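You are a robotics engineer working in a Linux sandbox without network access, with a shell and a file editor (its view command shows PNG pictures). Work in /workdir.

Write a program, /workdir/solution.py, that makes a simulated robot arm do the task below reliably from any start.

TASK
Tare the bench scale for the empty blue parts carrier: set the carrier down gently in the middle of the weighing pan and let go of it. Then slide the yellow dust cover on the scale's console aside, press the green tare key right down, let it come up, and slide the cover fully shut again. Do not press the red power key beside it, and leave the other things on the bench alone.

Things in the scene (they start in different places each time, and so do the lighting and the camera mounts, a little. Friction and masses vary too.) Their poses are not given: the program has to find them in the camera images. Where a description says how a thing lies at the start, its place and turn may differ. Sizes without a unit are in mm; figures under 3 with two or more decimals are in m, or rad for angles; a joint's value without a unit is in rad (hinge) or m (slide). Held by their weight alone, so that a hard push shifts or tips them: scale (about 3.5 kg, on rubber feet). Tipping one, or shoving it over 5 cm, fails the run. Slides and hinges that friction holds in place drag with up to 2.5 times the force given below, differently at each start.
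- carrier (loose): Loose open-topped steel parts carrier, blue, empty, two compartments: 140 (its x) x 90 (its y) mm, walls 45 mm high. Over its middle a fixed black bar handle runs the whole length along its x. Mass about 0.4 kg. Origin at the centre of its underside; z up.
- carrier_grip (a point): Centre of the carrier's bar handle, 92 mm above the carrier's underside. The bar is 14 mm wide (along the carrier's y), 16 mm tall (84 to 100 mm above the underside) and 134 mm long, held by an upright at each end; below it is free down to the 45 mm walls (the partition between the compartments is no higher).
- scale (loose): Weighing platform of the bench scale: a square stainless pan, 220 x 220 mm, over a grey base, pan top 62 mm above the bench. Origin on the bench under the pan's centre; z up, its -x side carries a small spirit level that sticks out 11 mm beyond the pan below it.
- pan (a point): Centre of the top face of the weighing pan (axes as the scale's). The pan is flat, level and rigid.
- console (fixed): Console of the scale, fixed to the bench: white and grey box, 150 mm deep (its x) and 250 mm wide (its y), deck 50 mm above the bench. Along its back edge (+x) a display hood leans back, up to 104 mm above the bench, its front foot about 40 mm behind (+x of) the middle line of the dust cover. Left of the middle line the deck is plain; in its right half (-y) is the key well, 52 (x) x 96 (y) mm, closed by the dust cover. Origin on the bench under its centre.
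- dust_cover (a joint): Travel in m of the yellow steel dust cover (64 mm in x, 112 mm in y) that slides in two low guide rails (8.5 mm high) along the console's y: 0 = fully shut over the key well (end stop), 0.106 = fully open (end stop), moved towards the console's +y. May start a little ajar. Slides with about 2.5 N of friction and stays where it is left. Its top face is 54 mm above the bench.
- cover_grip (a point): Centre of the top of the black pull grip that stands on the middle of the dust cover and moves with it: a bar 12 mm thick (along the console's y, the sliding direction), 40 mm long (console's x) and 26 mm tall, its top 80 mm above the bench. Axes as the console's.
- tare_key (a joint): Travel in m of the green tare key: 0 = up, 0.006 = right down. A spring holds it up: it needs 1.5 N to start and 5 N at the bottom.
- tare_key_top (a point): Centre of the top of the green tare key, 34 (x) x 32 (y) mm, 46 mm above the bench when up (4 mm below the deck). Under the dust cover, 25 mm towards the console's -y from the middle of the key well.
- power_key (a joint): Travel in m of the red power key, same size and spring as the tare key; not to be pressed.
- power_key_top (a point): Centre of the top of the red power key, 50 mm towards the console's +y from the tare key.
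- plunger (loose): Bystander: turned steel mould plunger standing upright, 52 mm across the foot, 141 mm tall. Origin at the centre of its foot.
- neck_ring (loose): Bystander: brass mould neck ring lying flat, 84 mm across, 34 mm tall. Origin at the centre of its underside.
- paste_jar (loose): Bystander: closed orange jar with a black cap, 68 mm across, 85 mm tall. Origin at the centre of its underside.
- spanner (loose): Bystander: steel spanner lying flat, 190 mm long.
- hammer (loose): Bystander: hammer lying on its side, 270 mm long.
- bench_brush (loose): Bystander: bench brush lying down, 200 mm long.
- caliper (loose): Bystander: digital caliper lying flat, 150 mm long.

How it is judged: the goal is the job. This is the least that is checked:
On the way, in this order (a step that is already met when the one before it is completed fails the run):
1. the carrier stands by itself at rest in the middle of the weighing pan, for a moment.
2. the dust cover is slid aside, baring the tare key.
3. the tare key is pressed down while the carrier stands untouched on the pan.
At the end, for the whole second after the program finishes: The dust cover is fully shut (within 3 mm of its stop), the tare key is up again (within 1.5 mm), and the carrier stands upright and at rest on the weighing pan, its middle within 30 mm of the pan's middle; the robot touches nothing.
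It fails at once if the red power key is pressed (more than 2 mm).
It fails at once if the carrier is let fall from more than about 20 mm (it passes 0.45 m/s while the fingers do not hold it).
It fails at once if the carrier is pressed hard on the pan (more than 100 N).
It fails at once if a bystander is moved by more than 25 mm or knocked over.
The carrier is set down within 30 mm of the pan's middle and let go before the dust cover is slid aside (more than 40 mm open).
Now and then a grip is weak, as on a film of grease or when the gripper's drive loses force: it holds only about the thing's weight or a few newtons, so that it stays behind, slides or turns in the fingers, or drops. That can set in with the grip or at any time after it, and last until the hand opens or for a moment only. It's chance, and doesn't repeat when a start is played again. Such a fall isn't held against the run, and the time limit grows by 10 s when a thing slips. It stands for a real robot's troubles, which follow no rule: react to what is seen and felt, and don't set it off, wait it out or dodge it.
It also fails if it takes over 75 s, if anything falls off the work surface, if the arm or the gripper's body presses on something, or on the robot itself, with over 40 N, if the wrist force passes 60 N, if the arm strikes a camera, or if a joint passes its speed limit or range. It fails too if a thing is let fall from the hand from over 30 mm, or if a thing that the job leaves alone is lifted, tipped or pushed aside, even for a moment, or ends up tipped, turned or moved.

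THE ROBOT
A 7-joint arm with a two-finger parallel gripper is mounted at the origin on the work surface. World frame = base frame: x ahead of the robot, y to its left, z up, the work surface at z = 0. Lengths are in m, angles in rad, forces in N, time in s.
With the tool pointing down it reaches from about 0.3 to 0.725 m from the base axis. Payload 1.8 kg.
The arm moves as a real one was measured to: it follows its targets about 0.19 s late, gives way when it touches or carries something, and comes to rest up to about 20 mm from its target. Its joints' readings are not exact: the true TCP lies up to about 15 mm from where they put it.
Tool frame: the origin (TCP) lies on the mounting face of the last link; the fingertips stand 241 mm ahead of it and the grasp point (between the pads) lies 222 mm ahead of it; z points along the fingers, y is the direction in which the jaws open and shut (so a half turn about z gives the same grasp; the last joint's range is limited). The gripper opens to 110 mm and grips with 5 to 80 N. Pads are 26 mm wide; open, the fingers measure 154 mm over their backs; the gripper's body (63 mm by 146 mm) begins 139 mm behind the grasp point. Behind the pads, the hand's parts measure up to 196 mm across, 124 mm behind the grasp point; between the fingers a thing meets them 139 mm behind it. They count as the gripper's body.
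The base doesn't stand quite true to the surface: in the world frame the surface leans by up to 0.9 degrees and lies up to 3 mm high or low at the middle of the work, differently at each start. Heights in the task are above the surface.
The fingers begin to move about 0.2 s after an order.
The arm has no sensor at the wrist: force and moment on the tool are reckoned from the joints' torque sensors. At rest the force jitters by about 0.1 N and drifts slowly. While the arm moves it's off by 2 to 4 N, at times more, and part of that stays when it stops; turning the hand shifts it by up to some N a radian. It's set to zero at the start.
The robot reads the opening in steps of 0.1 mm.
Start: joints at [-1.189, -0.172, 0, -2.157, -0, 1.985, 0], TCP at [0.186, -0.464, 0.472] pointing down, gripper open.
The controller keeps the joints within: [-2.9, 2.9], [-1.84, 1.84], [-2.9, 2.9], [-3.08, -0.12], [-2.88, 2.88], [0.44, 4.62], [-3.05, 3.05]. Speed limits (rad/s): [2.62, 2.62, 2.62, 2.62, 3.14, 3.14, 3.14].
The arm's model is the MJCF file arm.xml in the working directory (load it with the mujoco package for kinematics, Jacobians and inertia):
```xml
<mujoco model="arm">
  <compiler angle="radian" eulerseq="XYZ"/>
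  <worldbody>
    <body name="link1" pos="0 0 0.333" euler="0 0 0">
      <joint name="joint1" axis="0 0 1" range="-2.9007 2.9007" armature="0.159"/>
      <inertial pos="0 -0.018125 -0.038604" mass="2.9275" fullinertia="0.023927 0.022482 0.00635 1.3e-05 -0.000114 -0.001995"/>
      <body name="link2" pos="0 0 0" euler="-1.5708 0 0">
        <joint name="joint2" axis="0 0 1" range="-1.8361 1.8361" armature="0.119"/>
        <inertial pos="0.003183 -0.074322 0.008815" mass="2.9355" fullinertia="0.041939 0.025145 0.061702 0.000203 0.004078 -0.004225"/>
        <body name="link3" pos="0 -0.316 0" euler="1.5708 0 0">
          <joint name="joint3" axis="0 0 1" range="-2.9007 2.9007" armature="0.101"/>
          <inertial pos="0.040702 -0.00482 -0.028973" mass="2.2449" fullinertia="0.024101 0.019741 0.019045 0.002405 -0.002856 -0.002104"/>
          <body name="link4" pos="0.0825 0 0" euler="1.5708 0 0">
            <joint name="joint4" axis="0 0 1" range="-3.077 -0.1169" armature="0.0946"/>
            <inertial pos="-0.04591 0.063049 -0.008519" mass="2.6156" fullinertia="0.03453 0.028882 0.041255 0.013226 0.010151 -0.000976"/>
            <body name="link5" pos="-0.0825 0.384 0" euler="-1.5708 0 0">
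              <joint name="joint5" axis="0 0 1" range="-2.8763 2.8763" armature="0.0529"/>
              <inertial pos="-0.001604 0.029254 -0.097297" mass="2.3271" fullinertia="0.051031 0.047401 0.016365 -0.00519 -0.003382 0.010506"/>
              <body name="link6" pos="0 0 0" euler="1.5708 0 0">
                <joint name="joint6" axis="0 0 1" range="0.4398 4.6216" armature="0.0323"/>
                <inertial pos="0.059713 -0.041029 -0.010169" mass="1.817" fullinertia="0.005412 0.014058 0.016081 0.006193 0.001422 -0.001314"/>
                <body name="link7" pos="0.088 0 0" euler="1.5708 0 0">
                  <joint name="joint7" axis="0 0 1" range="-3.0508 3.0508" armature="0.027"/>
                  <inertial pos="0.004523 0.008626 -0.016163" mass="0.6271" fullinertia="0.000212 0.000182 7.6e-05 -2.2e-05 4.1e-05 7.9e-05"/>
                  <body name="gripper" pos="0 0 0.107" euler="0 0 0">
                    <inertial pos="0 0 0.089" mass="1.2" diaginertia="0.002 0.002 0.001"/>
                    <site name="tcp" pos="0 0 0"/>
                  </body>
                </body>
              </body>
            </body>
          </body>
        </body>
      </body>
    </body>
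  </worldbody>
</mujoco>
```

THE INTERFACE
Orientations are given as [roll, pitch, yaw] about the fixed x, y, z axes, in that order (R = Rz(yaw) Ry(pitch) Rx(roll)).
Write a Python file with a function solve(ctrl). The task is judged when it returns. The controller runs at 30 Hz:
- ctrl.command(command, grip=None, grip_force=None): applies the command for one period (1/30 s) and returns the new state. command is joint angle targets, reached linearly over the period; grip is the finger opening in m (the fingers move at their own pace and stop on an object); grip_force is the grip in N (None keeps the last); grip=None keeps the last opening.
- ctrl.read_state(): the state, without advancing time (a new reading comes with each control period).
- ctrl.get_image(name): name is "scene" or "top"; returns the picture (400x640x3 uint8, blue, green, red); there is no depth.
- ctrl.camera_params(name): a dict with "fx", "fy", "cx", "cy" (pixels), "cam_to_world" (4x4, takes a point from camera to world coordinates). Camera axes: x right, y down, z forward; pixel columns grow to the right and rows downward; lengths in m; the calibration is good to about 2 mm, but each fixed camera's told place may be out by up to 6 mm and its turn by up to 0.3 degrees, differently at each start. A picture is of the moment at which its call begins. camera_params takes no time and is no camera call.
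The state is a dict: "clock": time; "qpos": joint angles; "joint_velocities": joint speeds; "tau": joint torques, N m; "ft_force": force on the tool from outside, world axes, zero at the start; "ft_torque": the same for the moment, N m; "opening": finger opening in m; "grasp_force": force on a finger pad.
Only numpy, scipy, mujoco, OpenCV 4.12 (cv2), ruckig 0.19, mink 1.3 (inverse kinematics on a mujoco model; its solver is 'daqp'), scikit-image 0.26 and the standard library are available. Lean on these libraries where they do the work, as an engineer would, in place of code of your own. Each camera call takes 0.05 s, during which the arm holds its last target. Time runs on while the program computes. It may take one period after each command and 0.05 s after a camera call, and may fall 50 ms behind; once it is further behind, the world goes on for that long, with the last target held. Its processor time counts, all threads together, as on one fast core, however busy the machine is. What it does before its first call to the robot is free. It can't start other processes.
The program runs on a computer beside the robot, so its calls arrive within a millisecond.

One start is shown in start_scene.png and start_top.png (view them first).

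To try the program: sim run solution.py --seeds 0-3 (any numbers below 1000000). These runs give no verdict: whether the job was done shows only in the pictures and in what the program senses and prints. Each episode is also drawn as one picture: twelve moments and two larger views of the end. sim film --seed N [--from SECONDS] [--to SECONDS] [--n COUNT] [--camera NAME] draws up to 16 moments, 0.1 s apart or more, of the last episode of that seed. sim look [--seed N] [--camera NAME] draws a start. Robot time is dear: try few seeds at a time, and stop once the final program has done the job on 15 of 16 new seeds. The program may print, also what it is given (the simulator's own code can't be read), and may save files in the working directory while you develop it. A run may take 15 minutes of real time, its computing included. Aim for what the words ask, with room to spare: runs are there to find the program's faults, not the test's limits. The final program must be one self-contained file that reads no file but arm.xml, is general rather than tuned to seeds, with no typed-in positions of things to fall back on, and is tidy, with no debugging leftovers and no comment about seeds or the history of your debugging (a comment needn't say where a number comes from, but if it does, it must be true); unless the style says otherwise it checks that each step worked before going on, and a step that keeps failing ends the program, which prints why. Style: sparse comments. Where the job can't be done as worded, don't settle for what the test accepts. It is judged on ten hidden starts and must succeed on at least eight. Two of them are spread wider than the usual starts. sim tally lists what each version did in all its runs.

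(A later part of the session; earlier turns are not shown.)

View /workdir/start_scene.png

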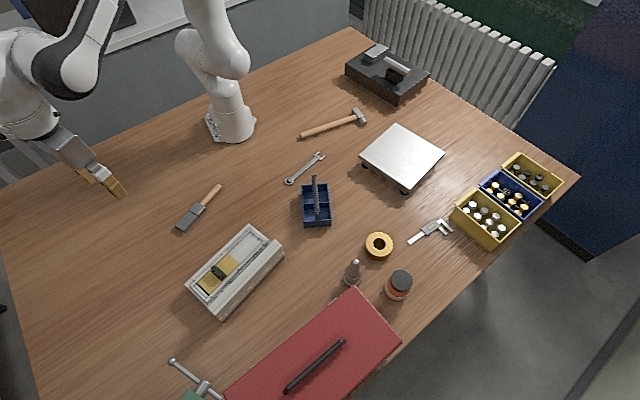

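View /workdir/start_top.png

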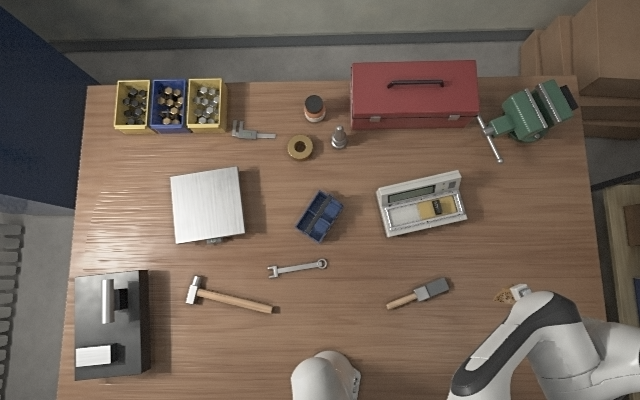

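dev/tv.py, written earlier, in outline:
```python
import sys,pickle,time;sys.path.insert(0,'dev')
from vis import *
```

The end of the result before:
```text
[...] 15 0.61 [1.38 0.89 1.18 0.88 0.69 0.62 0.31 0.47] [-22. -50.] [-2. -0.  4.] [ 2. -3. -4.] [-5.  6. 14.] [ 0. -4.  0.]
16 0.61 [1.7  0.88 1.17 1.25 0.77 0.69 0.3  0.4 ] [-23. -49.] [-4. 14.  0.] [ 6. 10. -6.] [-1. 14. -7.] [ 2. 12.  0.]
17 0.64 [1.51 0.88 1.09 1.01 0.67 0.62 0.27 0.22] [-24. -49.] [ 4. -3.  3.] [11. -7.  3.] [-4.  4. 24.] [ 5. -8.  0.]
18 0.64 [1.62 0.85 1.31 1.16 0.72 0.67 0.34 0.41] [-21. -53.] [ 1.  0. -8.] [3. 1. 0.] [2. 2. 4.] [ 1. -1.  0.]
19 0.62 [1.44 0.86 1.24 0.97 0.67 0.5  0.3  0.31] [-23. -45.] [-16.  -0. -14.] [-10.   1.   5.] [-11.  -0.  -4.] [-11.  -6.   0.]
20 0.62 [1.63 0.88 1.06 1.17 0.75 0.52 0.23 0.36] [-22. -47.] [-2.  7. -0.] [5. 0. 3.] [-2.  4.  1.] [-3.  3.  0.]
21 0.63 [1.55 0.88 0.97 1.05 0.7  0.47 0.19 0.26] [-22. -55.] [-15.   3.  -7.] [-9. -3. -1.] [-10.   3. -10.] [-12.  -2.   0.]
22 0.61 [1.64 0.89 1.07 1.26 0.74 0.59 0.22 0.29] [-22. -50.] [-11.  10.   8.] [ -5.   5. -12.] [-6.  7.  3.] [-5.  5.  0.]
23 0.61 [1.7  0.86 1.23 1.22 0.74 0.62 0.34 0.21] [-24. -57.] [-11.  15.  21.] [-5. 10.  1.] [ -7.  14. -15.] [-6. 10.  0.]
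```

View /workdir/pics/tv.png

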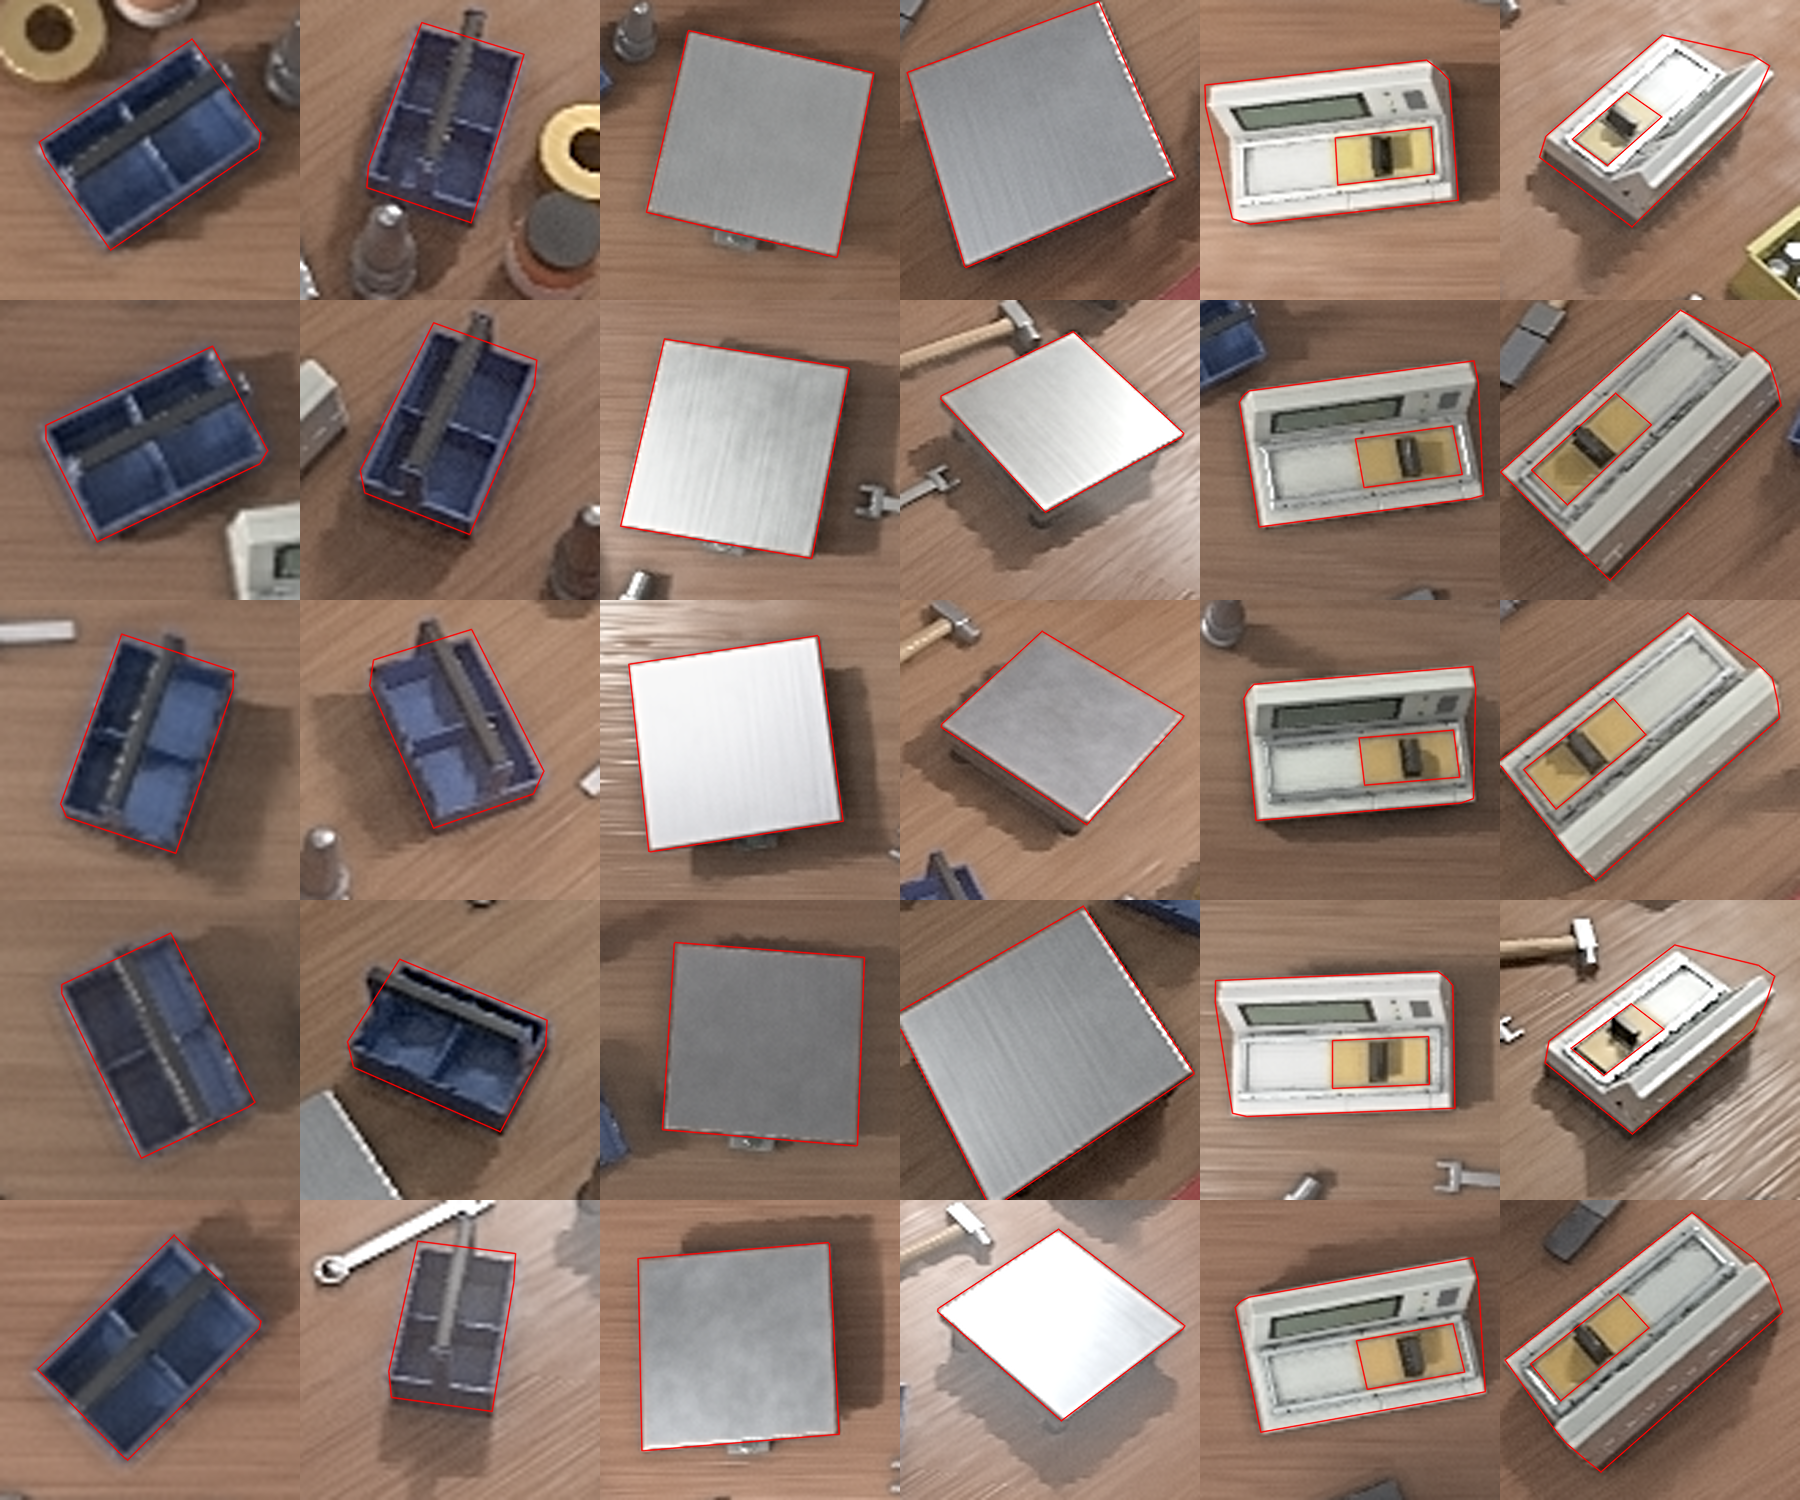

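```bash
cd /workdir; cat > dev/kin.py <<'E'
import mujoco
TIP=.241
class Kin:
    def __init__(s):
        s.m=mujoco.MjModel.from_xml_path('arm.xml');s.d=mujoco.MjData(s.m)
    def fk(s,q):
        s.d.qpos[:]=q;mujoco.mj_kinematics(s.m,s.d);mujoco.mj_comPos(s.m,s.d)
        R=s.d.site_xmat[0].reshape(3,3).copy();return s.d.site_xpos[0]+R[:,2]*TIP,R
    def jac(s,q):
        p,R=s.fk(q);J=np.zeros((6,7));mujoco.mj_jac(s.m,s.d,J[:3],J[3:],p,s.m.site_bodyid[0]);return J
    def ik(s,p,yaw,q):
        Rd=rot_z(yaw)@np.diag([1,-1,-1]);q=q.copy()
        for _ in range(4):
            a,R=s.fk(q);J=s.jac(q);e=np.r_[p-a,Rotation.from_matrix(Rd@R.T).as_rotvec()]
            k=[0,1,3,4,5,6];q[k]+=np.linalg.solve(J[:,k],e)
        return q
E
cat dev/vis.py dev/kin.py > dev/e1.py; cat >> dev/e1.py <<'E'
import pickle
K=Kin()
def solve(ctrl):
    T=View(ctrl.get_image('top'),ctrl.camera_params('top'))
    b,pan=search(T,.06,[(T.grey,(0,0),(.11,.11))],np.radians(np.arange(-45,45,6)))
    st=ctrl.read_state();S=dict(q=st['qpos'].copy(),st=st);p,R=K.fk(S['q']);S['x']=np.r_[p,np.arctan2(R[1,0],R[0,0])]
    log=[];ims=[]
    def step(x,g=None):
        S['q']=K.ik(x[:3],x[3],S['q']);S['x']=x.copy();S['st']=ctrl.command(S['q'],grip=g);log.append(dict(S['st'],x=x.copy(),qc=S['q'].copy()))
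    def move(x,t,w=.8):
        a=S['x'].copy();x=np.array(x,float)
        for u in np.linspace(0,1,int(t*30)+1)[1:]: step(a+(x-a)*u**3*(10-15*u+6*u*u))
        for _ in range(int(w*30)):step(x)
    def snap(): ims.append(dict(st=S['st'],**{n:(ctrl.get_image(n),ctrl.camera_params(n)) for n in('top','scene')}))
    x=np.array([pan[0],pan[1],.12,0])
    move(x+[0,0,.1,0],2,0);move(x,1);snap()
    step(x,.06);move(x+[.01,0,0,0],.4);snap();move(x+[.01,0,0,.8],.8);snap();move(x+[.01,0,0,1.57],.8);snap()
    step(S['x'],0);move(x+[.01,0,0,.8],.8);snap();move(x,.8);snap()
    for ax in range(3):
        for sg in(1,-1):
            for _ in range(30): step(S['x']+np.eye(4)[ax]*sg*.001)
            move(S['x'],.1,.4)
    f0=S['st']['ft_force'][2]
    while S['st']['ft_force'][2]-f0<14 and S['x'][2]>.01: step(S['x']-[0,0,.0008,0])
    move(S['x'],.1);snap();move(x,1)
    pickle.dump((log,ims),open('/workdir/data/e1.pkl','wb'))
E
sim run dev/e1.py --seeds 6; python -c "import matplotlib; print(matplotlib.__version__)"
```

```text
seed 6: ran (28.17 s, 0.08 s of it while the program computed)
  peaks (forces smoothed over 0.04 s; joint_speed as a share of its limit): {'wrist_N': 15.29, 'joint_speed': 0.53}
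seed 6 drawn, picture: /workdir/pics/film_25_6.png
1 run
Traceback (most recent call last):
  File "<string>", line 1, in <module>
    import matplotlib; print(matplotlib.__version__)
    ^^^^^^^^^^^^^^^^^
ModuleNotFoundError: No module named 'matplotlib'
```

```bash
cd /workdir; cat > dev/a1.py <<'E'
import sys;sys.path.insert(0,'dev')
from e1 import *
from tv import crop
log,ims=pickle.load(open('data/e1.pkl','rb'))
for l in log[::5]:
    p,R=K.fk(l['qpos']);print('%.2f'%l['clock'],(l['x']*1e3).round(),((p-l['x'][:3])*1e3).round(1),l['ft_force'].round(1),((l['qpos']-l['qc'])*1e3).round())
rows=[]
for n in('scene','top'):
  r=[]
  for i in ims:
    v=View(*i[n]);p,R=K.fk(i['st']['qpos']);o=i['st']['opening']/2
    r.append(crop(v,[box((-.013,.013),(s*o,),(0,))@R.T+p for s in(1,-1)],p+[0,0,.05],40))
  rows.append(r)
cv2.imwrite('pics/a1.png',cv2.resize(np.vstack([np.hstack(rows[0][:4]),np.hstack(rows[0][4:]+rows[1][:1]),np.hstack(rows[1][2:6])]),None,fx=1.5,fy=1.5))
E
python dev/a1.py
```

View /workdir/pics/a1.png

View /workdir/pics/film_25_6.png

```text
0.17 [  185.  -461.   227. -1189.] [-0. -0. -0.] [ 0.  -0.1  0.1] [ -0.  10.  -0.  12.   0. -13.   0.]
0.33 [  188.  -459.   227. -1179.] [-3.2 -0.1 -1.9] [ 1.  -0.6 -0.1] [ -6.  12.  -0.  11.   0. -13.   4.]
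0.50 [  199.  -452.   227. -1134.] [-14.3  -4.8  -4.6] [-0.4 -0.2  0.1] [-31.  20.   1.  13.   0. -14.  22.]
0.67 [  222.  -436.   226. -1044.] [-27.4 -14.8  -5.6] [-3.2 -1.6  1.4] [-65.  33.   1.  25.   0. -16.  45.]
0.83 [ 256. -413.  225. -909.] [-38.4 -24.9  -6.5] [-2.  -1.2  1.5] [-97.  41.   3.  32.   0. -18.  67.]
1.00 [ 298. -383.  224. -741.] [-46.2 -31.2  -6.5] [-3.1 -1.7  0.2] [-121.   33.    6.   24.    0.  -21.   86.]
1.17 [ 344. -352.  223. -557.] [-50.3 -32.8  -5.6] [-4.8 -0.8  1.1] [-131.    9.    9.    1.    0.  -22.  101.]
1.33 [ 390. -320.  222. -377.] [-51.4 -28.7  -4.2] [-2.4 -1.4  1.7] [-124.  -29.   12.  -37.    0.  -16.  110.]
1.50 [ 429. -293.  221. -221.] [-50.2 -19.9  -4. ] [-5.6 -0.1  0.9] [-103.  -65.   13.  -78.    0.   -4.  110.]
1.67 [ 459. -273.  221. -103.] [-43.4 -11.4  -4.1] [-3.4 -0.7 -0.8] [-76. -74.  13. -91.   0.   3.  98.]
1.83 [ 477. -260.  220.  -32.] [-31.6  -3.7  -5. ] [-5.7 -0.1  0.5] [-48. -60.  13. -80.   0.   7.  75.]
2.00 [ 484. -256.  220.   -3.] [-18.5   2.7  -6.7] [-4.1 -1.4 -0.7] [-25. -36.  13. -57.   0.   9.  50.]
2.17 [ 485. -255.  220.    0.] [-9.5  5.8 -7.8] [-4.7  0.4  0.1] [-12. -16.  13. -37.   0.   9.  30.]
2.33 [ 485. -255.  214.    0.] [-7.2  5.2 -2.3] [-5.9  0.1  0.1] [-11. -13.  13. -19.   0.  -6.  21.]
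2.50 [ 485. -255.  194.    0.] [-7.4  5.3 15.8] [-4.4 -0.5  0.9] [-11. -24.  13.  16.   0. -55.  19.]
2.67 [ 485. -255.  164.    0.] [-5.   4.2 32.5] [-2.4  0.9  2.7] [-11. -35.  13.  47.   0. -97.  19.]
2.83 [ 485. -255.  136.    0.] [-4.1  3.8 30.7] [-2.7 -1.8  1.3] [-11. -35.  13.  44.   0. -96.  18.]
3.00 [ 485. -255.  122.    0.] [-5.   4.3 13.5] [-3.  -0.8  1. ] [-11. -15.  13.  23.   0. -62.  18.]
3.17 [ 485. -255.  120.    0.] [-5.8  4.9 -3.8] [-3.6 -1.4  0.8] [-11.   8.  13.   7.   0. -26.  18.]
3.33 [ 485. -255.  120.    0.] [-5.4  4.7 -7.2] [-2.7 -1.   1.4] [-11.  14.  13.   4.   0. -17.  18.]
3.50 [ 485. -255.  120.    0.] [-4.8  4.3 -7. ] [-2.6 -1.   0.8] [-11.  14.  13.   4.   0. -16.  18.]
3.67 [ 485. -255.  120.    0.] [-4.8  4.3 -7. ] [-2.7 -1.2  0.7] [-11.  14.  13.   4.   0. -15.  18.]
3.83 [ 485. -255.  120.    0.] [-4.7  4.3 -7. ] [-2.7 -1.1  0.6] [-11.  14.  13.   4.   0. -15.  18.]
4.10 [ 485. -255.  120.    0.] [-4.8  4.3 -7. ] [-2.7 -1.   0.5] [-11.  14.  13.   4.   0. -15.  18.]
4.27 [ 490. -255.  120.    0.] [-9.7  4.3 -7. ] [-2.8 -1.   0.6] [-15.   2.  13. -12.   0. -11.  14.]
4.43 [ 495. -255.  120.    0.] [-13.8   4.4  -6.7] [-3.1 -1.5  0.1] [-18. -11.  13. -28.   0.  -6.  10.]
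4.60 [ 495. -255.  120.    0.] [-11.4   5.1  -5.2] [-4.3 -2.5  0.1] [-15. -11.  13. -24.   0.  -6.  10.]
4.77 [ 495. -255.  120.    0.] [-10.3   5.3  -4.5] [-4.9 -2.4 -0.6] [-13. -11.  13. -22.   0.  -6.  10.]
4.93 [ 495. -255.  120.    0.] [-10.3   5.3  -4.7] [-4.9 -2.2 -0.6] [-13. -10.  13. -22.   0.  -6.  10.]
5.10 [ 495. -255.  120.    0.] [-10.4   5.4  -4.9] [-5.1 -2.2 -0.6] [-13. -10.  13. -22.   0.  -6.  10.]
5.27 [ 495. -255.  120.    0.] [-10.4   5.4  -4.9] [-5.2 -2.3 -0.6] [-13. -10.  13. -22.   0.  -6.  10.]
5.53 [ 495. -255.  120.   52.] [-10.3   5.4  -4.9] [-5.3 -2.2 -0.5] [-13. -10.  13. -22.   0.  -6.  61.]
5.70 [ 495. -255.  120.  277.] [-10.2   5.5  -4.9] [-4.3 -1.3 -0.3] [-13. -10.  13. -22.   0.  -6. 231.]
5.87 [ 495. -255.  120.  580.] [-10.2   5.6  -4.9] [-4.  -1.5 -1.4] [-13. -10.  13. -22.   0.  -6. 338.]
6.03 [ 495. -255.  120.  772.] [-10.1   5.6  -4.9] [-5.1 -0.1 -0.6] [-13. -10.  13. -22.   0.  -6. 263.]
6.20 [ 495. -255.  120.  800.] [-10.1   5.6  -4.9] [-4.7 -2.7  0.1] [-13. -10.  13. -22.   0.  -6. 102.]
6.37 [ 495. -255.  120.  800.] [-10.1   5.6  -4.8] [-5.5 -1.9 -0.2] [-13. -10.  13. -22.   0.  -6.  37.]
6.53 [ 495. -255.  120.  800.] [-10.1   5.6  -4.8] [-6.6 -2.9 -0.6] [-13. -10.  13. -22.   0.  -6.  22.]
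6.70 [ 495. -255.  120.  800.] [-10.1   5.6  -4.8] [-6.1 -2.8 -0.8] [-13. -10.  13. -22.   0.  -6.  18.]
6.87 [ 495. -255.  120.  800.] [-10.1   5.6  -4.8] [-6.1 -2.6 -0.9] [-13. -10.  13. -22.   0.  -6.  17.]
7.13 [ 495. -255.  120.  804.] [-10.1   5.6  -4.8] [-6.1 -2.6 -0.9] [-13. -10.  13. -22.   0.  -6.  21.]
7.30 [ 495. -255.  120.  917.] [-10.1   5.6  -4.8] [-6.  -2.2 -0.1] [-13. -10.  13. -22.   0.  -6. 123.]
7.47 [ 495. -255.  120. 1185.] [-10.1   5.6  -4.8] [-6.2 -3.5  0.3] [-13. -10.  13. -22.   0.  -6. 283.]
7.63 [ 495. -255.  120. 1453.] [-10.1   5.6  -4.8] [-4.4 -4.5  0.8] [-13. -10.  13. -22.   0.  -6. 318.]
7.80 [ 495. -255.  120. 1566.] [-10.1   5.6  -4.8] [-5.3 -4.6 -0.6] [-13. -10.  13. -22.   0.  -6. 189.]
7.97 [ 495. -255.  120. 1570.] [-10.1   5.6  -4.8] [-5.6 -4.1  0.9] [-13. -10.  13. -22.   0.  -6.  63.]
8.13 [ 495. -255.  120. 1570.] [-10.1   5.6  -4.8] [-5.9 -5.2  0.5] [-13. -10.  13. -22.   0.  -6.  28.]
8.30 [ 495. -255.  120. 1570.] [-10.1   5.6  -4.8] [-5.5 -5.   0. ] [-13. -10.  13. -22.   0.  -6.  20.]
8.47 [ 495. -255.  120. 1570.] [-10.1   5.6  -4.8] [-5.6 -4.9  0. ] [-13. -10.  13. -22.   0.  -6.  18.]
8.63 [ 495. -255.  120. 1570.] [-10.1   5.6  -4.8] [-5.6 -4.8  0.2] [-13. -10.  13. -22.   0.  -6.  17.]
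8.90 [ 495. -255.  120. 1558.] [-10.1   5.6  -4.8] [-5.6 -4.8  0.3] [-13. -10.  13. -22.   0.  -6.   5.]
9.07 [ 495. -255.  120. 1408.] [-10.1   5.6  -4.8] [-5.2 -4.6 -0. ] [ -13.  -10.   13.  -22.    0.   -6. -138.]
9.23 [ 495. -255.  120. 1125.] [-10.3   5.4  -4.8] [-5.  -6.3  0.5] [ -13.  -10.   12.  -22.    0.   -6. -296.]
9.40 [ 495. -255.  120.  880.] [-10.3   5.3  -4.8] [-4.5 -4.9 -1.2] [ -13.  -10.   12.  -22.    0.   -6. -298.]
9.57 [ 495. -255.  120.  801.] [-10.3   5.3  -4.8] [-4.  -3.5  1. ] [ -13.  -10.   12.  -22.    0.   -6. -151.]
9.73 [ 495. -255.  120.  800.] [-10.3   5.3  -4.8] [-5.7 -2.7 -0.4] [-13. -10.  12. -22.   0.  -6. -48.]
9.90 [ 495. -255.  120.  800.] [-10.3   5.3  -4.8] [-5.6 -2.6 -0.4] [-13. -10.  12. -22.   0.  -6. -21.]
10.07 [ 495. -255.  120.  800.] [-10.3   5.3  -4.8] [-5.7 -1.6 -0.5] [-13. -10.  12. -22.   0.  -6. -15.]
10.23 [ 495. -255.  120.  800.] [-10.3   5.3  -4.8] [-5.7 -1.7 -0.2] [-13. -10.  12. -22.   0.  -6. -13.]
10.40 [ 495. -255.  120.  800.] [-10.3   5.3  -4.8] [-5.9 -1.9 -0.1] [-13. -10.  12. -22.   0.  -6. -13.]
10.67 [ 494. -255.  120.  748.] [-9.6  5.3 -4.8] [-6.1 -1.8 -0.1] [-12.  -8.  12. -20.   0.  -7. -62.]
10.83 [ 492. -255.  120.  523.] [-6.9  5.2 -4.8] [-5.6 -2.5 -0.2] [ -10.   -1.   12.  -11.    0.   -9. -226.]
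11.00 [ 488. -255.  120.  220.] [-3.4  4.5 -4.8] [-4.9 -1.8  0.2] [  -7.    8.   11.    1.    0.  -12. -330.]
11.17 [ 485. -255.  120.   28.] [-1.5  3.6 -4.8] [-3.6 -1.1  0.6] [  -5.   14.    9.    9.    0.  -14. -255.]
11.33 [ 485. -255.  120.    0.] [-1.6  3.2 -5. ] [-4.1 -0.7  1. ] [ -4.  15.   8.  10.   0. -14. -95.]
11.50 [ 485. -255.  120.    0.] [-2.   3.2 -5.3] [-3.7 -0.2  0.8] [ -4.  15.   8.   9.   0. -14. -31.]
11.67 [ 485. -255.  120.    0.] [-2.2  3.1 -5.4] [-3.3 -0.8  0.6] [ -4.  15.   7.   9.   0. -14. -16.]
11.83 [ 485. -255.  120.    0.] [-2.2  3.  -5.4] [-3.3 -0.4  0.7] [ -4.  15.   7.   9.   0. -14. -12.]
12.00 [ 485. -255.  120.    0.] [-2.2  3.  -5.4] [-3.5 -0.4  0.6] [ -4.  15.   7.   9.   0. -14. -11.]
12.27 [ 487. -255.  120.    0.] [-4.2  3.  -5.4] [-3.6 -0.4  0.7] [ -6.  10.   7.   3.   0. -12. -13.]
12.43 [ 492. -255.  120.    0.] [-9.2  3.  -5.4] [-3.5 -0.5  0.9] [-10.  -2.   7. -14.   0.  -9. -16.]
12.60 [ 497. -255.  120.    0.] [-14.2   3.   -5.4] [-3.4 -0.8  0.9] [-14. -15.   7. -30.   0.  -5. -19.]
12.77 [ 502. -255.  120.    0.] [-17.2   3.2  -4.8] [-3.9 -1.6 -0.2] [-17. -25.   7. -42.   0.  -0. -20.]
12.93 [ 507. -255.  120.    0.] [-17.2   3.3  -4.3] [-4.7  0.1 -0. ] [-16. -29.   7. -47.   0.   4. -20.]
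13.10 [ 512. -255.  120.    0.] [-16.5   3.2  -4.5] [-5.5 -1.3 -1.1] [-15. -29.   7. -49.   0.   8. -19.]
13.27 [ 515. -255.  120.    0.] [-13.8   2.9  -5. ] [-4.7 -1.4  0.1] [-14. -23.   7. -44.   0.  11. -18.]
13.43 [ 515. -255.  120.    0.] [-9.5  2.5 -5.5] [-4.8 -1.1 -0.6] [-11. -13.   7. -31.   0.  11. -15.]
13.60 [ 515. -255.  120.    0.] [-8.4  2.1 -6. ] [-4.9 -1.7 -0.2] [-11.  -9.   7. -28.   0.  11. -15.]
13.77 [ 513. -255.  120.    0.] [-6.2  2.  -6. ] [-4.8 -1.7 -0.2] [ -9.  -4.   7. -20.   0.   9. -13.]
13.93 [ 508. -255.  120.    0.] [-1.2  2.  -6. ] [-4.8 -1.9 -0.3] [-5.  9.  7. -3.  0.  5. -9.]
14.10 [ 503. -255.  120.    0.] [ 3.8  2.  -6. ] [-4.8 -1.8 -0.2] [-1. 21.  7. 13.  0.  0. -5.]
14.27 [ 498. -255.  120.    0.] [ 7.3  1.8 -7. ] [-3.7 -1.5 -0.3] [ 3. 33.  6. 27.  0. -4. -1.]
14.43 [ 493. -255.  120.    0.] [ 8.5  1.6 -9.3] [-2.6 -0.1  0.7] [ 5. 44.  4. 37.  0. -8.  3.]
14.60 [ 488. -255.  120.    0.] [  8.5   1.7 -10.1] [-4.1 -0.3  1.1] [  6.  49.   4.  41.   0. -12.   7.]
14.77 [ 485. -255.  120.    0.] [ 6.2  1.9 -9.6] [-2.4 -1.3  1.1] [  4.  44.   4.  36.   0. -14.   9.]
14.93 [ 485. -255.  120.    0.] [ 2.   2.4 -8.8] [-2.8 -0.4  1.2] [  2.  33.   4.  24.   0. -14.   9.]
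15.10 [ 485. -255.  120.    0.] [ 0.8  2.9 -8.3] [-2.6 -0.7  0.7] [  2.  29.   4.  20.   0. -14.   9.]
15.27 [ 485. -253.  120.    0.] [ 0.5  1.  -8.4] [-2.4 -0.9  0.9] [ -2.  31.   4.  23.   0. -15.   6.]
15.43 [ 485. -248.  120.    0.] [-0.1 -3.6 -8.7] [-1.7 -0.5  1.1] [-10.  37.   4.  29.   0. -17.  -2.]
15.60 [ 485. -243.  120.    0.] [-1.5 -7.  -8.9] [-2.8 -1.4  0.6] [-17.  39.   4.  32.   0. -18. -10.]
15.77 [ 485. -238.  120.    0.] [-2.1 -7.6 -8.8] [-3.1 -0.1 -0.5] [-18.  39.   4.  33.   0. -20. -18.]
15.93 [ 485. -233.  120.    0.] [-2.3 -7.2 -8.6] [-3.  -1.6 -0.7] [-18.  39.   4.  33.   0. -22. -23.]
16.10 [ 485. -228.  120.    0.] [-2.5 -7.  -8.4] [-4.2 -1.8 -0.1] [-18.  38.   4.  32.   0. -23. -24.]
16.27 [ 485. -225.  120.    0.] [-2.6 -5.1 -8.4] [-3.9 -2.3  0.7] [-14.  36.   4.  29.   0. -22. -21.]
16.43 [ 485. -225.  120.    0.] [-2.7 -1.4 -8.3] [-4.1 -2.2  0.7] [ -8.  31.   4.  23.   0. -21. -16.]
16.60 [ 485. -225.  120.    0.] [-3.  -0.9 -8.2] [-3.6 -2.1  0.4] [ -8.  29.   4.  21.   0. -20. -15.]
16.77 [ 485. -227.  120.    0.] [-3.   1.1 -8.2] [-3.3 -2.5  0.3] [ -4.  27.   4.  18.   0. -19. -12.]
16.93 [ 485. -232.  120.    0.] [-2.8  6.  -8.1] [-3.6 -2.3  0.4] [  4.  21.   4.  10.   0. -17.  -3.]
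17.10 [ 485. -237.  120.    0.] [-2.9  9.8 -8.1] [-3.1 -1.   0.4] [ 10.  15.   4.   3.   0. -14.   5.]
17.27 [ 485. -242.  120.    0.] [-4.3 11.2 -8. ] [-4.   0.7 -0.3] [ 11.   9.   4.  -5.   0. -12.  14.]
17.43 [ 485. -247.  120.    0.] [-5.9 11.9 -7.9] [-3.3  1.6  0.1] [ 11.   2.   4. -13.   0.  -9.  22.]
17.60 [ 485. -252.  120.    0.] [-7.3 13.  -7.6] [-4.   1.4 -1.3] [ 11.  -4.   4. -21.   0.  -6.  28.]
17.77 [ 485. -255.  120.    0.] [-7.9 11.6 -6.4] [-4.2  1.5 -0.6] [  8.  -8.   4. -23.   0.  -5.  26.]
17.93 [ 485. -255.  120.    0.] [-8.2  8.1 -5.4] [-3.7  0.8 -0.6] [  2.  -8.   4. -21.   0.  -5.  21.]
18.10 [ 485. -255.  120.    0.] [-8.2  7.7 -5.2] [-3.9  0.9 -1.3] [  2.  -8.   4. -21.   0.  -5.  20.]
18.27 [ 485. -255.  122.    0.] [-8.2  7.7 -7.2] [-4.   0.9 -1. ] [  2.  -5.   4. -23.   0.  -0.  20.]
18.43 [ 485. -255.  127.    0.] [ -7.4   7.3 -11.5] [-4.3  0.8 -1.4] [  2.   2.   4. -27.   0.  12.  20.]
18.60 [ 485. -255.  132.    0.] [ -4.6   5.8 -13.9] [-5.   0.2 -1. ] [  2.   8.   4. -26.   0.  24.  20.]
18.77 [ 485. -255.  137.    0.] [ -1.4   4.2 -15.7] [-4.7 -0.7 -1.5] [  2.  14.   4. -25.   0.  36.  20.]
18.93 [ 485. -255.  142.    0.] [  0.3   3.3 -17.4] [-4.7 -0.7 -1.3] [  2.  20.   4. -22.   0.  40.  20.]
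19.10 [ 485. -255.  147.    0.] [  0.9   3.  -18.2] [-3.8  0.1 -1.8] [  2.  23.   4. -20.   0.  41.  20.]
19.27 [ 485. -255.  150.    0.] [  1.1   2.8 -16. ] [-2.9  0.  -1.1] [  2.  21.   4. -17.   0.  36.  20.]
19.43 [ 485. -255.  150.    0.] [  1.3   2.7 -11.9] [-2.5 -0.6  0.2] [  2.  15.   4. -13.   0.  27.  20.]
19.60 [ 485. -255.  150.    0.] [  1.2   2.8 -11.2] [-2.8 -0.9 -0.7] [  2.  14.   4. -13.   0.  26.  20.]
19.77 [ 485. -255.  148.    0.] [ 1.   2.9 -9.3] [-2.8 -1.  -0.3] [  2.  11.   4. -11.   0.  20.  20.]
19.93 [ 485. -255.  143.    0.] [ 1.   2.9 -4.3] [-2.7 -1.  -0.2] [ 2.  6.  4. -4.  0.  8. 20.]
20.10 [ 485. -255.  138.    0.] [0.8 3.  0.5] [-2.5 -0.8  0. ] [ 2. -1.  4.  1.  0. -4. 20.]
20.27 [ 485. -255.  133.    0.] [-1.1  4.   2.7] [-3.1 -0.4  1.9] [  2.  -4.   4.   4.   0. -16.  20.]
20.43 [ 485. -255.  128.    0.] [-3.6  5.3  2.9] [-3.7 -0.9  2.1] [  2.  -5.   4.   6.   0. -28.  20.]
20.60 [ 485. -255.  123.    0.] [-4.5  5.8  2.9] [-4.3 -2.7  2.5] [  2.  -4.   4.   8.   0. -33.  20.]
20.77 [ 485. -255.  120.    0.] [-4.5  5.8  0.9] [-3.8 -1.1  1.5] [  2.  -1.   4.   6.   0. -29.  20.]
20.93 [ 485. -255.  120.    0.] [-4.7  5.9 -3. ] [-4.1 -1.1  0.9] [  2.   5.   4.   3.   0. -21.  20.]
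21.10 [ 485. -255.  120.    0.] [-4.5  5.8 -3.6] [-4.2 -1.5  1. ] [  2.   6.   4.   3.   0. -20.  20.]
21.27 [ 485. -255.  118.    0.] [-4.5  5.8 -2. ] [-4.2 -1.4  0.9] [  2.   4.   4.   5.   0. -24.  20.]
21.43 [ 485. -255.  114.    0.] [-4.3  5.7  1.6] [-4.4 -1.6  1.5] [  2.  -2.   4.   8.   0. -31.  20.]
21.60 [ 485. -255.  110.    0.] [-4.3  5.7  2.6] [-3.7 -0.9  1.6] [  2.  -4.   4.   8.   0. -32.  20.]
21.77 [ 485. -255.  106.    0.] [-4.5  5.8  2.2] [-4.  -1.3  2.3] [  2.  -3.   4.   7.   0. -32.  20.]
21.93 [ 485. -255.  102.    0.] [-4.5  5.8  1.8] [-3.8 -0.2  1.4] [  2.  -3.   4.   7.   0. -32.  20.]
22.10 [ 485. -255.   98.    0.] [-4.5  5.8  1.8] [-4.9  1.3  1.5] [  2.  -3.   4.   7.   0. -32.  20.]
22.27 [ 485. -255.   94.    0.] [-4.4  5.8  1.9] [-4.5  0.1  2. ] [  2.  -3.   4.   7.   0. -32.  20.]
22.43 [ 485. -255.   90.    0.] [-4.4  5.8  2. ] [-4.7 -0.6  1.5] [  2.  -3.   4.   7.   0. -32.  20.]
22.60 [ 485. -255.   86.    0.] [-4.4  5.8  2. ] [-5.5 -0.3 -0.1] [  2.  -3.   4.   7.   0. -32.  20.]
22.77 [ 485. -255.   82.    0.] [-4.4  5.8  2. ] [-4.6  0.7 -0.1] [  2.  -4.   4.   7.   0. -32.  20.]
22.93 [ 485. -255.   78.    0.] [-4.4  5.8  2.1] [-4.8 -0.3  1.4] [  2.  -4.   4.   6.   0. -32.  20.]
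23.10 [ 485. -255.   74.    0.] [-4.4  5.8  2.1] [-4.2 -0.6  1.4] [  2.  -4.   4.   6.   0. -32.  20.]
23.27 [ 485. -255.   70.    0.] [-4.4  5.8  2.1] [-4.9 -1.7  2.5] [  2.  -4.   4.   6.   0. -32.  20.]
23.43 [ 485. -255.   66.    0.] [-4.3  5.8  2.7] [-6.  -0.6  9.4] [  2.  -5.   4.   7.   0. -33.  20.]
23.60 [ 485. -255.   62.    0.] [-4.3  5.7  6.8] [-6.3 -0.5  8. ] [  2. -12.   4.   9.   0. -43.  20.]
23.77 [ 485. -255.   58.    0.] [-4.3  5.7 10.6] [-6.9 -0.2 10.3] [  2. -19.   4.  11.   0. -51.  20.]
23.93 [ 485. -255.   54.    0.] [-4.2  5.7 14.4] [-7.4 -0.  12.5] [  2. -26.   4.  12.   0. -59.  20.]
24.10 [ 485. -255.   51.    0.] [-4.2  5.7 17.4] [-7.9  0.4 15.5] [  2. -32.   4.  13.   0. -65.  20.]
24.27 [ 485. -255.   51.    0.] [-4.2  5.7 17.4] [-8.2  0.5 16.5] [  2. -32.   4.  13.   0. -65.  20.]
24.43 [ 485. -255.   51.    0.] [-4.2  5.7 17.4] [-8.2  0.4 16.4] [  2. -32.   4.  13.   0. -65.  20.]
24.60 [ 485. -255.   51.    0.] [-4.2  5.7 17.4] [-8.1  0.5 16.4] [  2. -32.   4.  13.   0. -65.  20.]
24.77 [ 485. -255.   51.    0.] [-4.2  5.7 17.4] [-8.1  0.5 16.5] [  2. -32.   4.  13.   0. -65.  20.]
24.93 [ 485. -255.   51.    0.] [-4.2  5.7 17.4] [-8.1  0.4 16.5] [  2. -32.   4.  13.   0. -65.  20.]
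25.20 [ 485. -255.   53.    0.] [-4.2  5.7 16. ] [-8.1  0.5 16.6] [  2. -30.   4.  12.   0. -62.  20.]
25.37 [ 485. -255.   62.    0.] [-4.2  5.7  6.2] [-8.   0.6 15.5] [  2. -12.   4.   7.   0. -39.  20.]
25.53 [ 485. -255.   81.    0.] [ -3.9   5.5 -12. ] [-6.6  0.3  6.8] [ 2. 18.  4. -6.  0.  6. 20.]
25.70 [ 485. -255.  102.    0.] [ -2.6   4.8 -30.4] [-4.5 -0.5 -0.4] [  2.  47.   4. -22.   0.  56.  20.]
25.87 [ 485. -255.  116.    0.] [  0.3   3.3 -32. ] [-4.3 -0.6 -1.5] [  2.  50.   4. -24.   0.  66.  20.]
26.03 [ 485. -255.  120.    0.] [  1.9   2.5 -18.2] [-4.4 -0.4 -1. ] [  2.  29.   4. -14.   0.  41.  20.]
26.20 [ 485. -255.  120.    0.] [ 1.8  2.5 -9.1] [-4.  -0.3 -1.7] [  2.  12.   4. -10.   0.  24.  20.]
26.37 [ 485. -255.  120.    0.] [ 1.2  2.8 -8.6] [-3.4 -0.9 -1.2] [  2.  11.   4. -10.   0.  22.  20.]
26.53 [ 485. -255.  120.    0.] [ 1.1  2.9 -8.6] [-3.6 -0.9 -1.2] [  2.  11.   4. -10.   0.  21.  20.]
26.70 [ 485. -255.  120.    0.] [ 1.   2.9 -8.6] [-3.5 -0.9 -1. ] [  2.  11.   4. -10.   0.  21.  20.]
26.87 [ 485. -255.  120.    0.] [ 1.   2.9 -8.6] [-3.5 -0.9 -1. ] [  2.  11.   4. -10.   0.  21.  20.]
```

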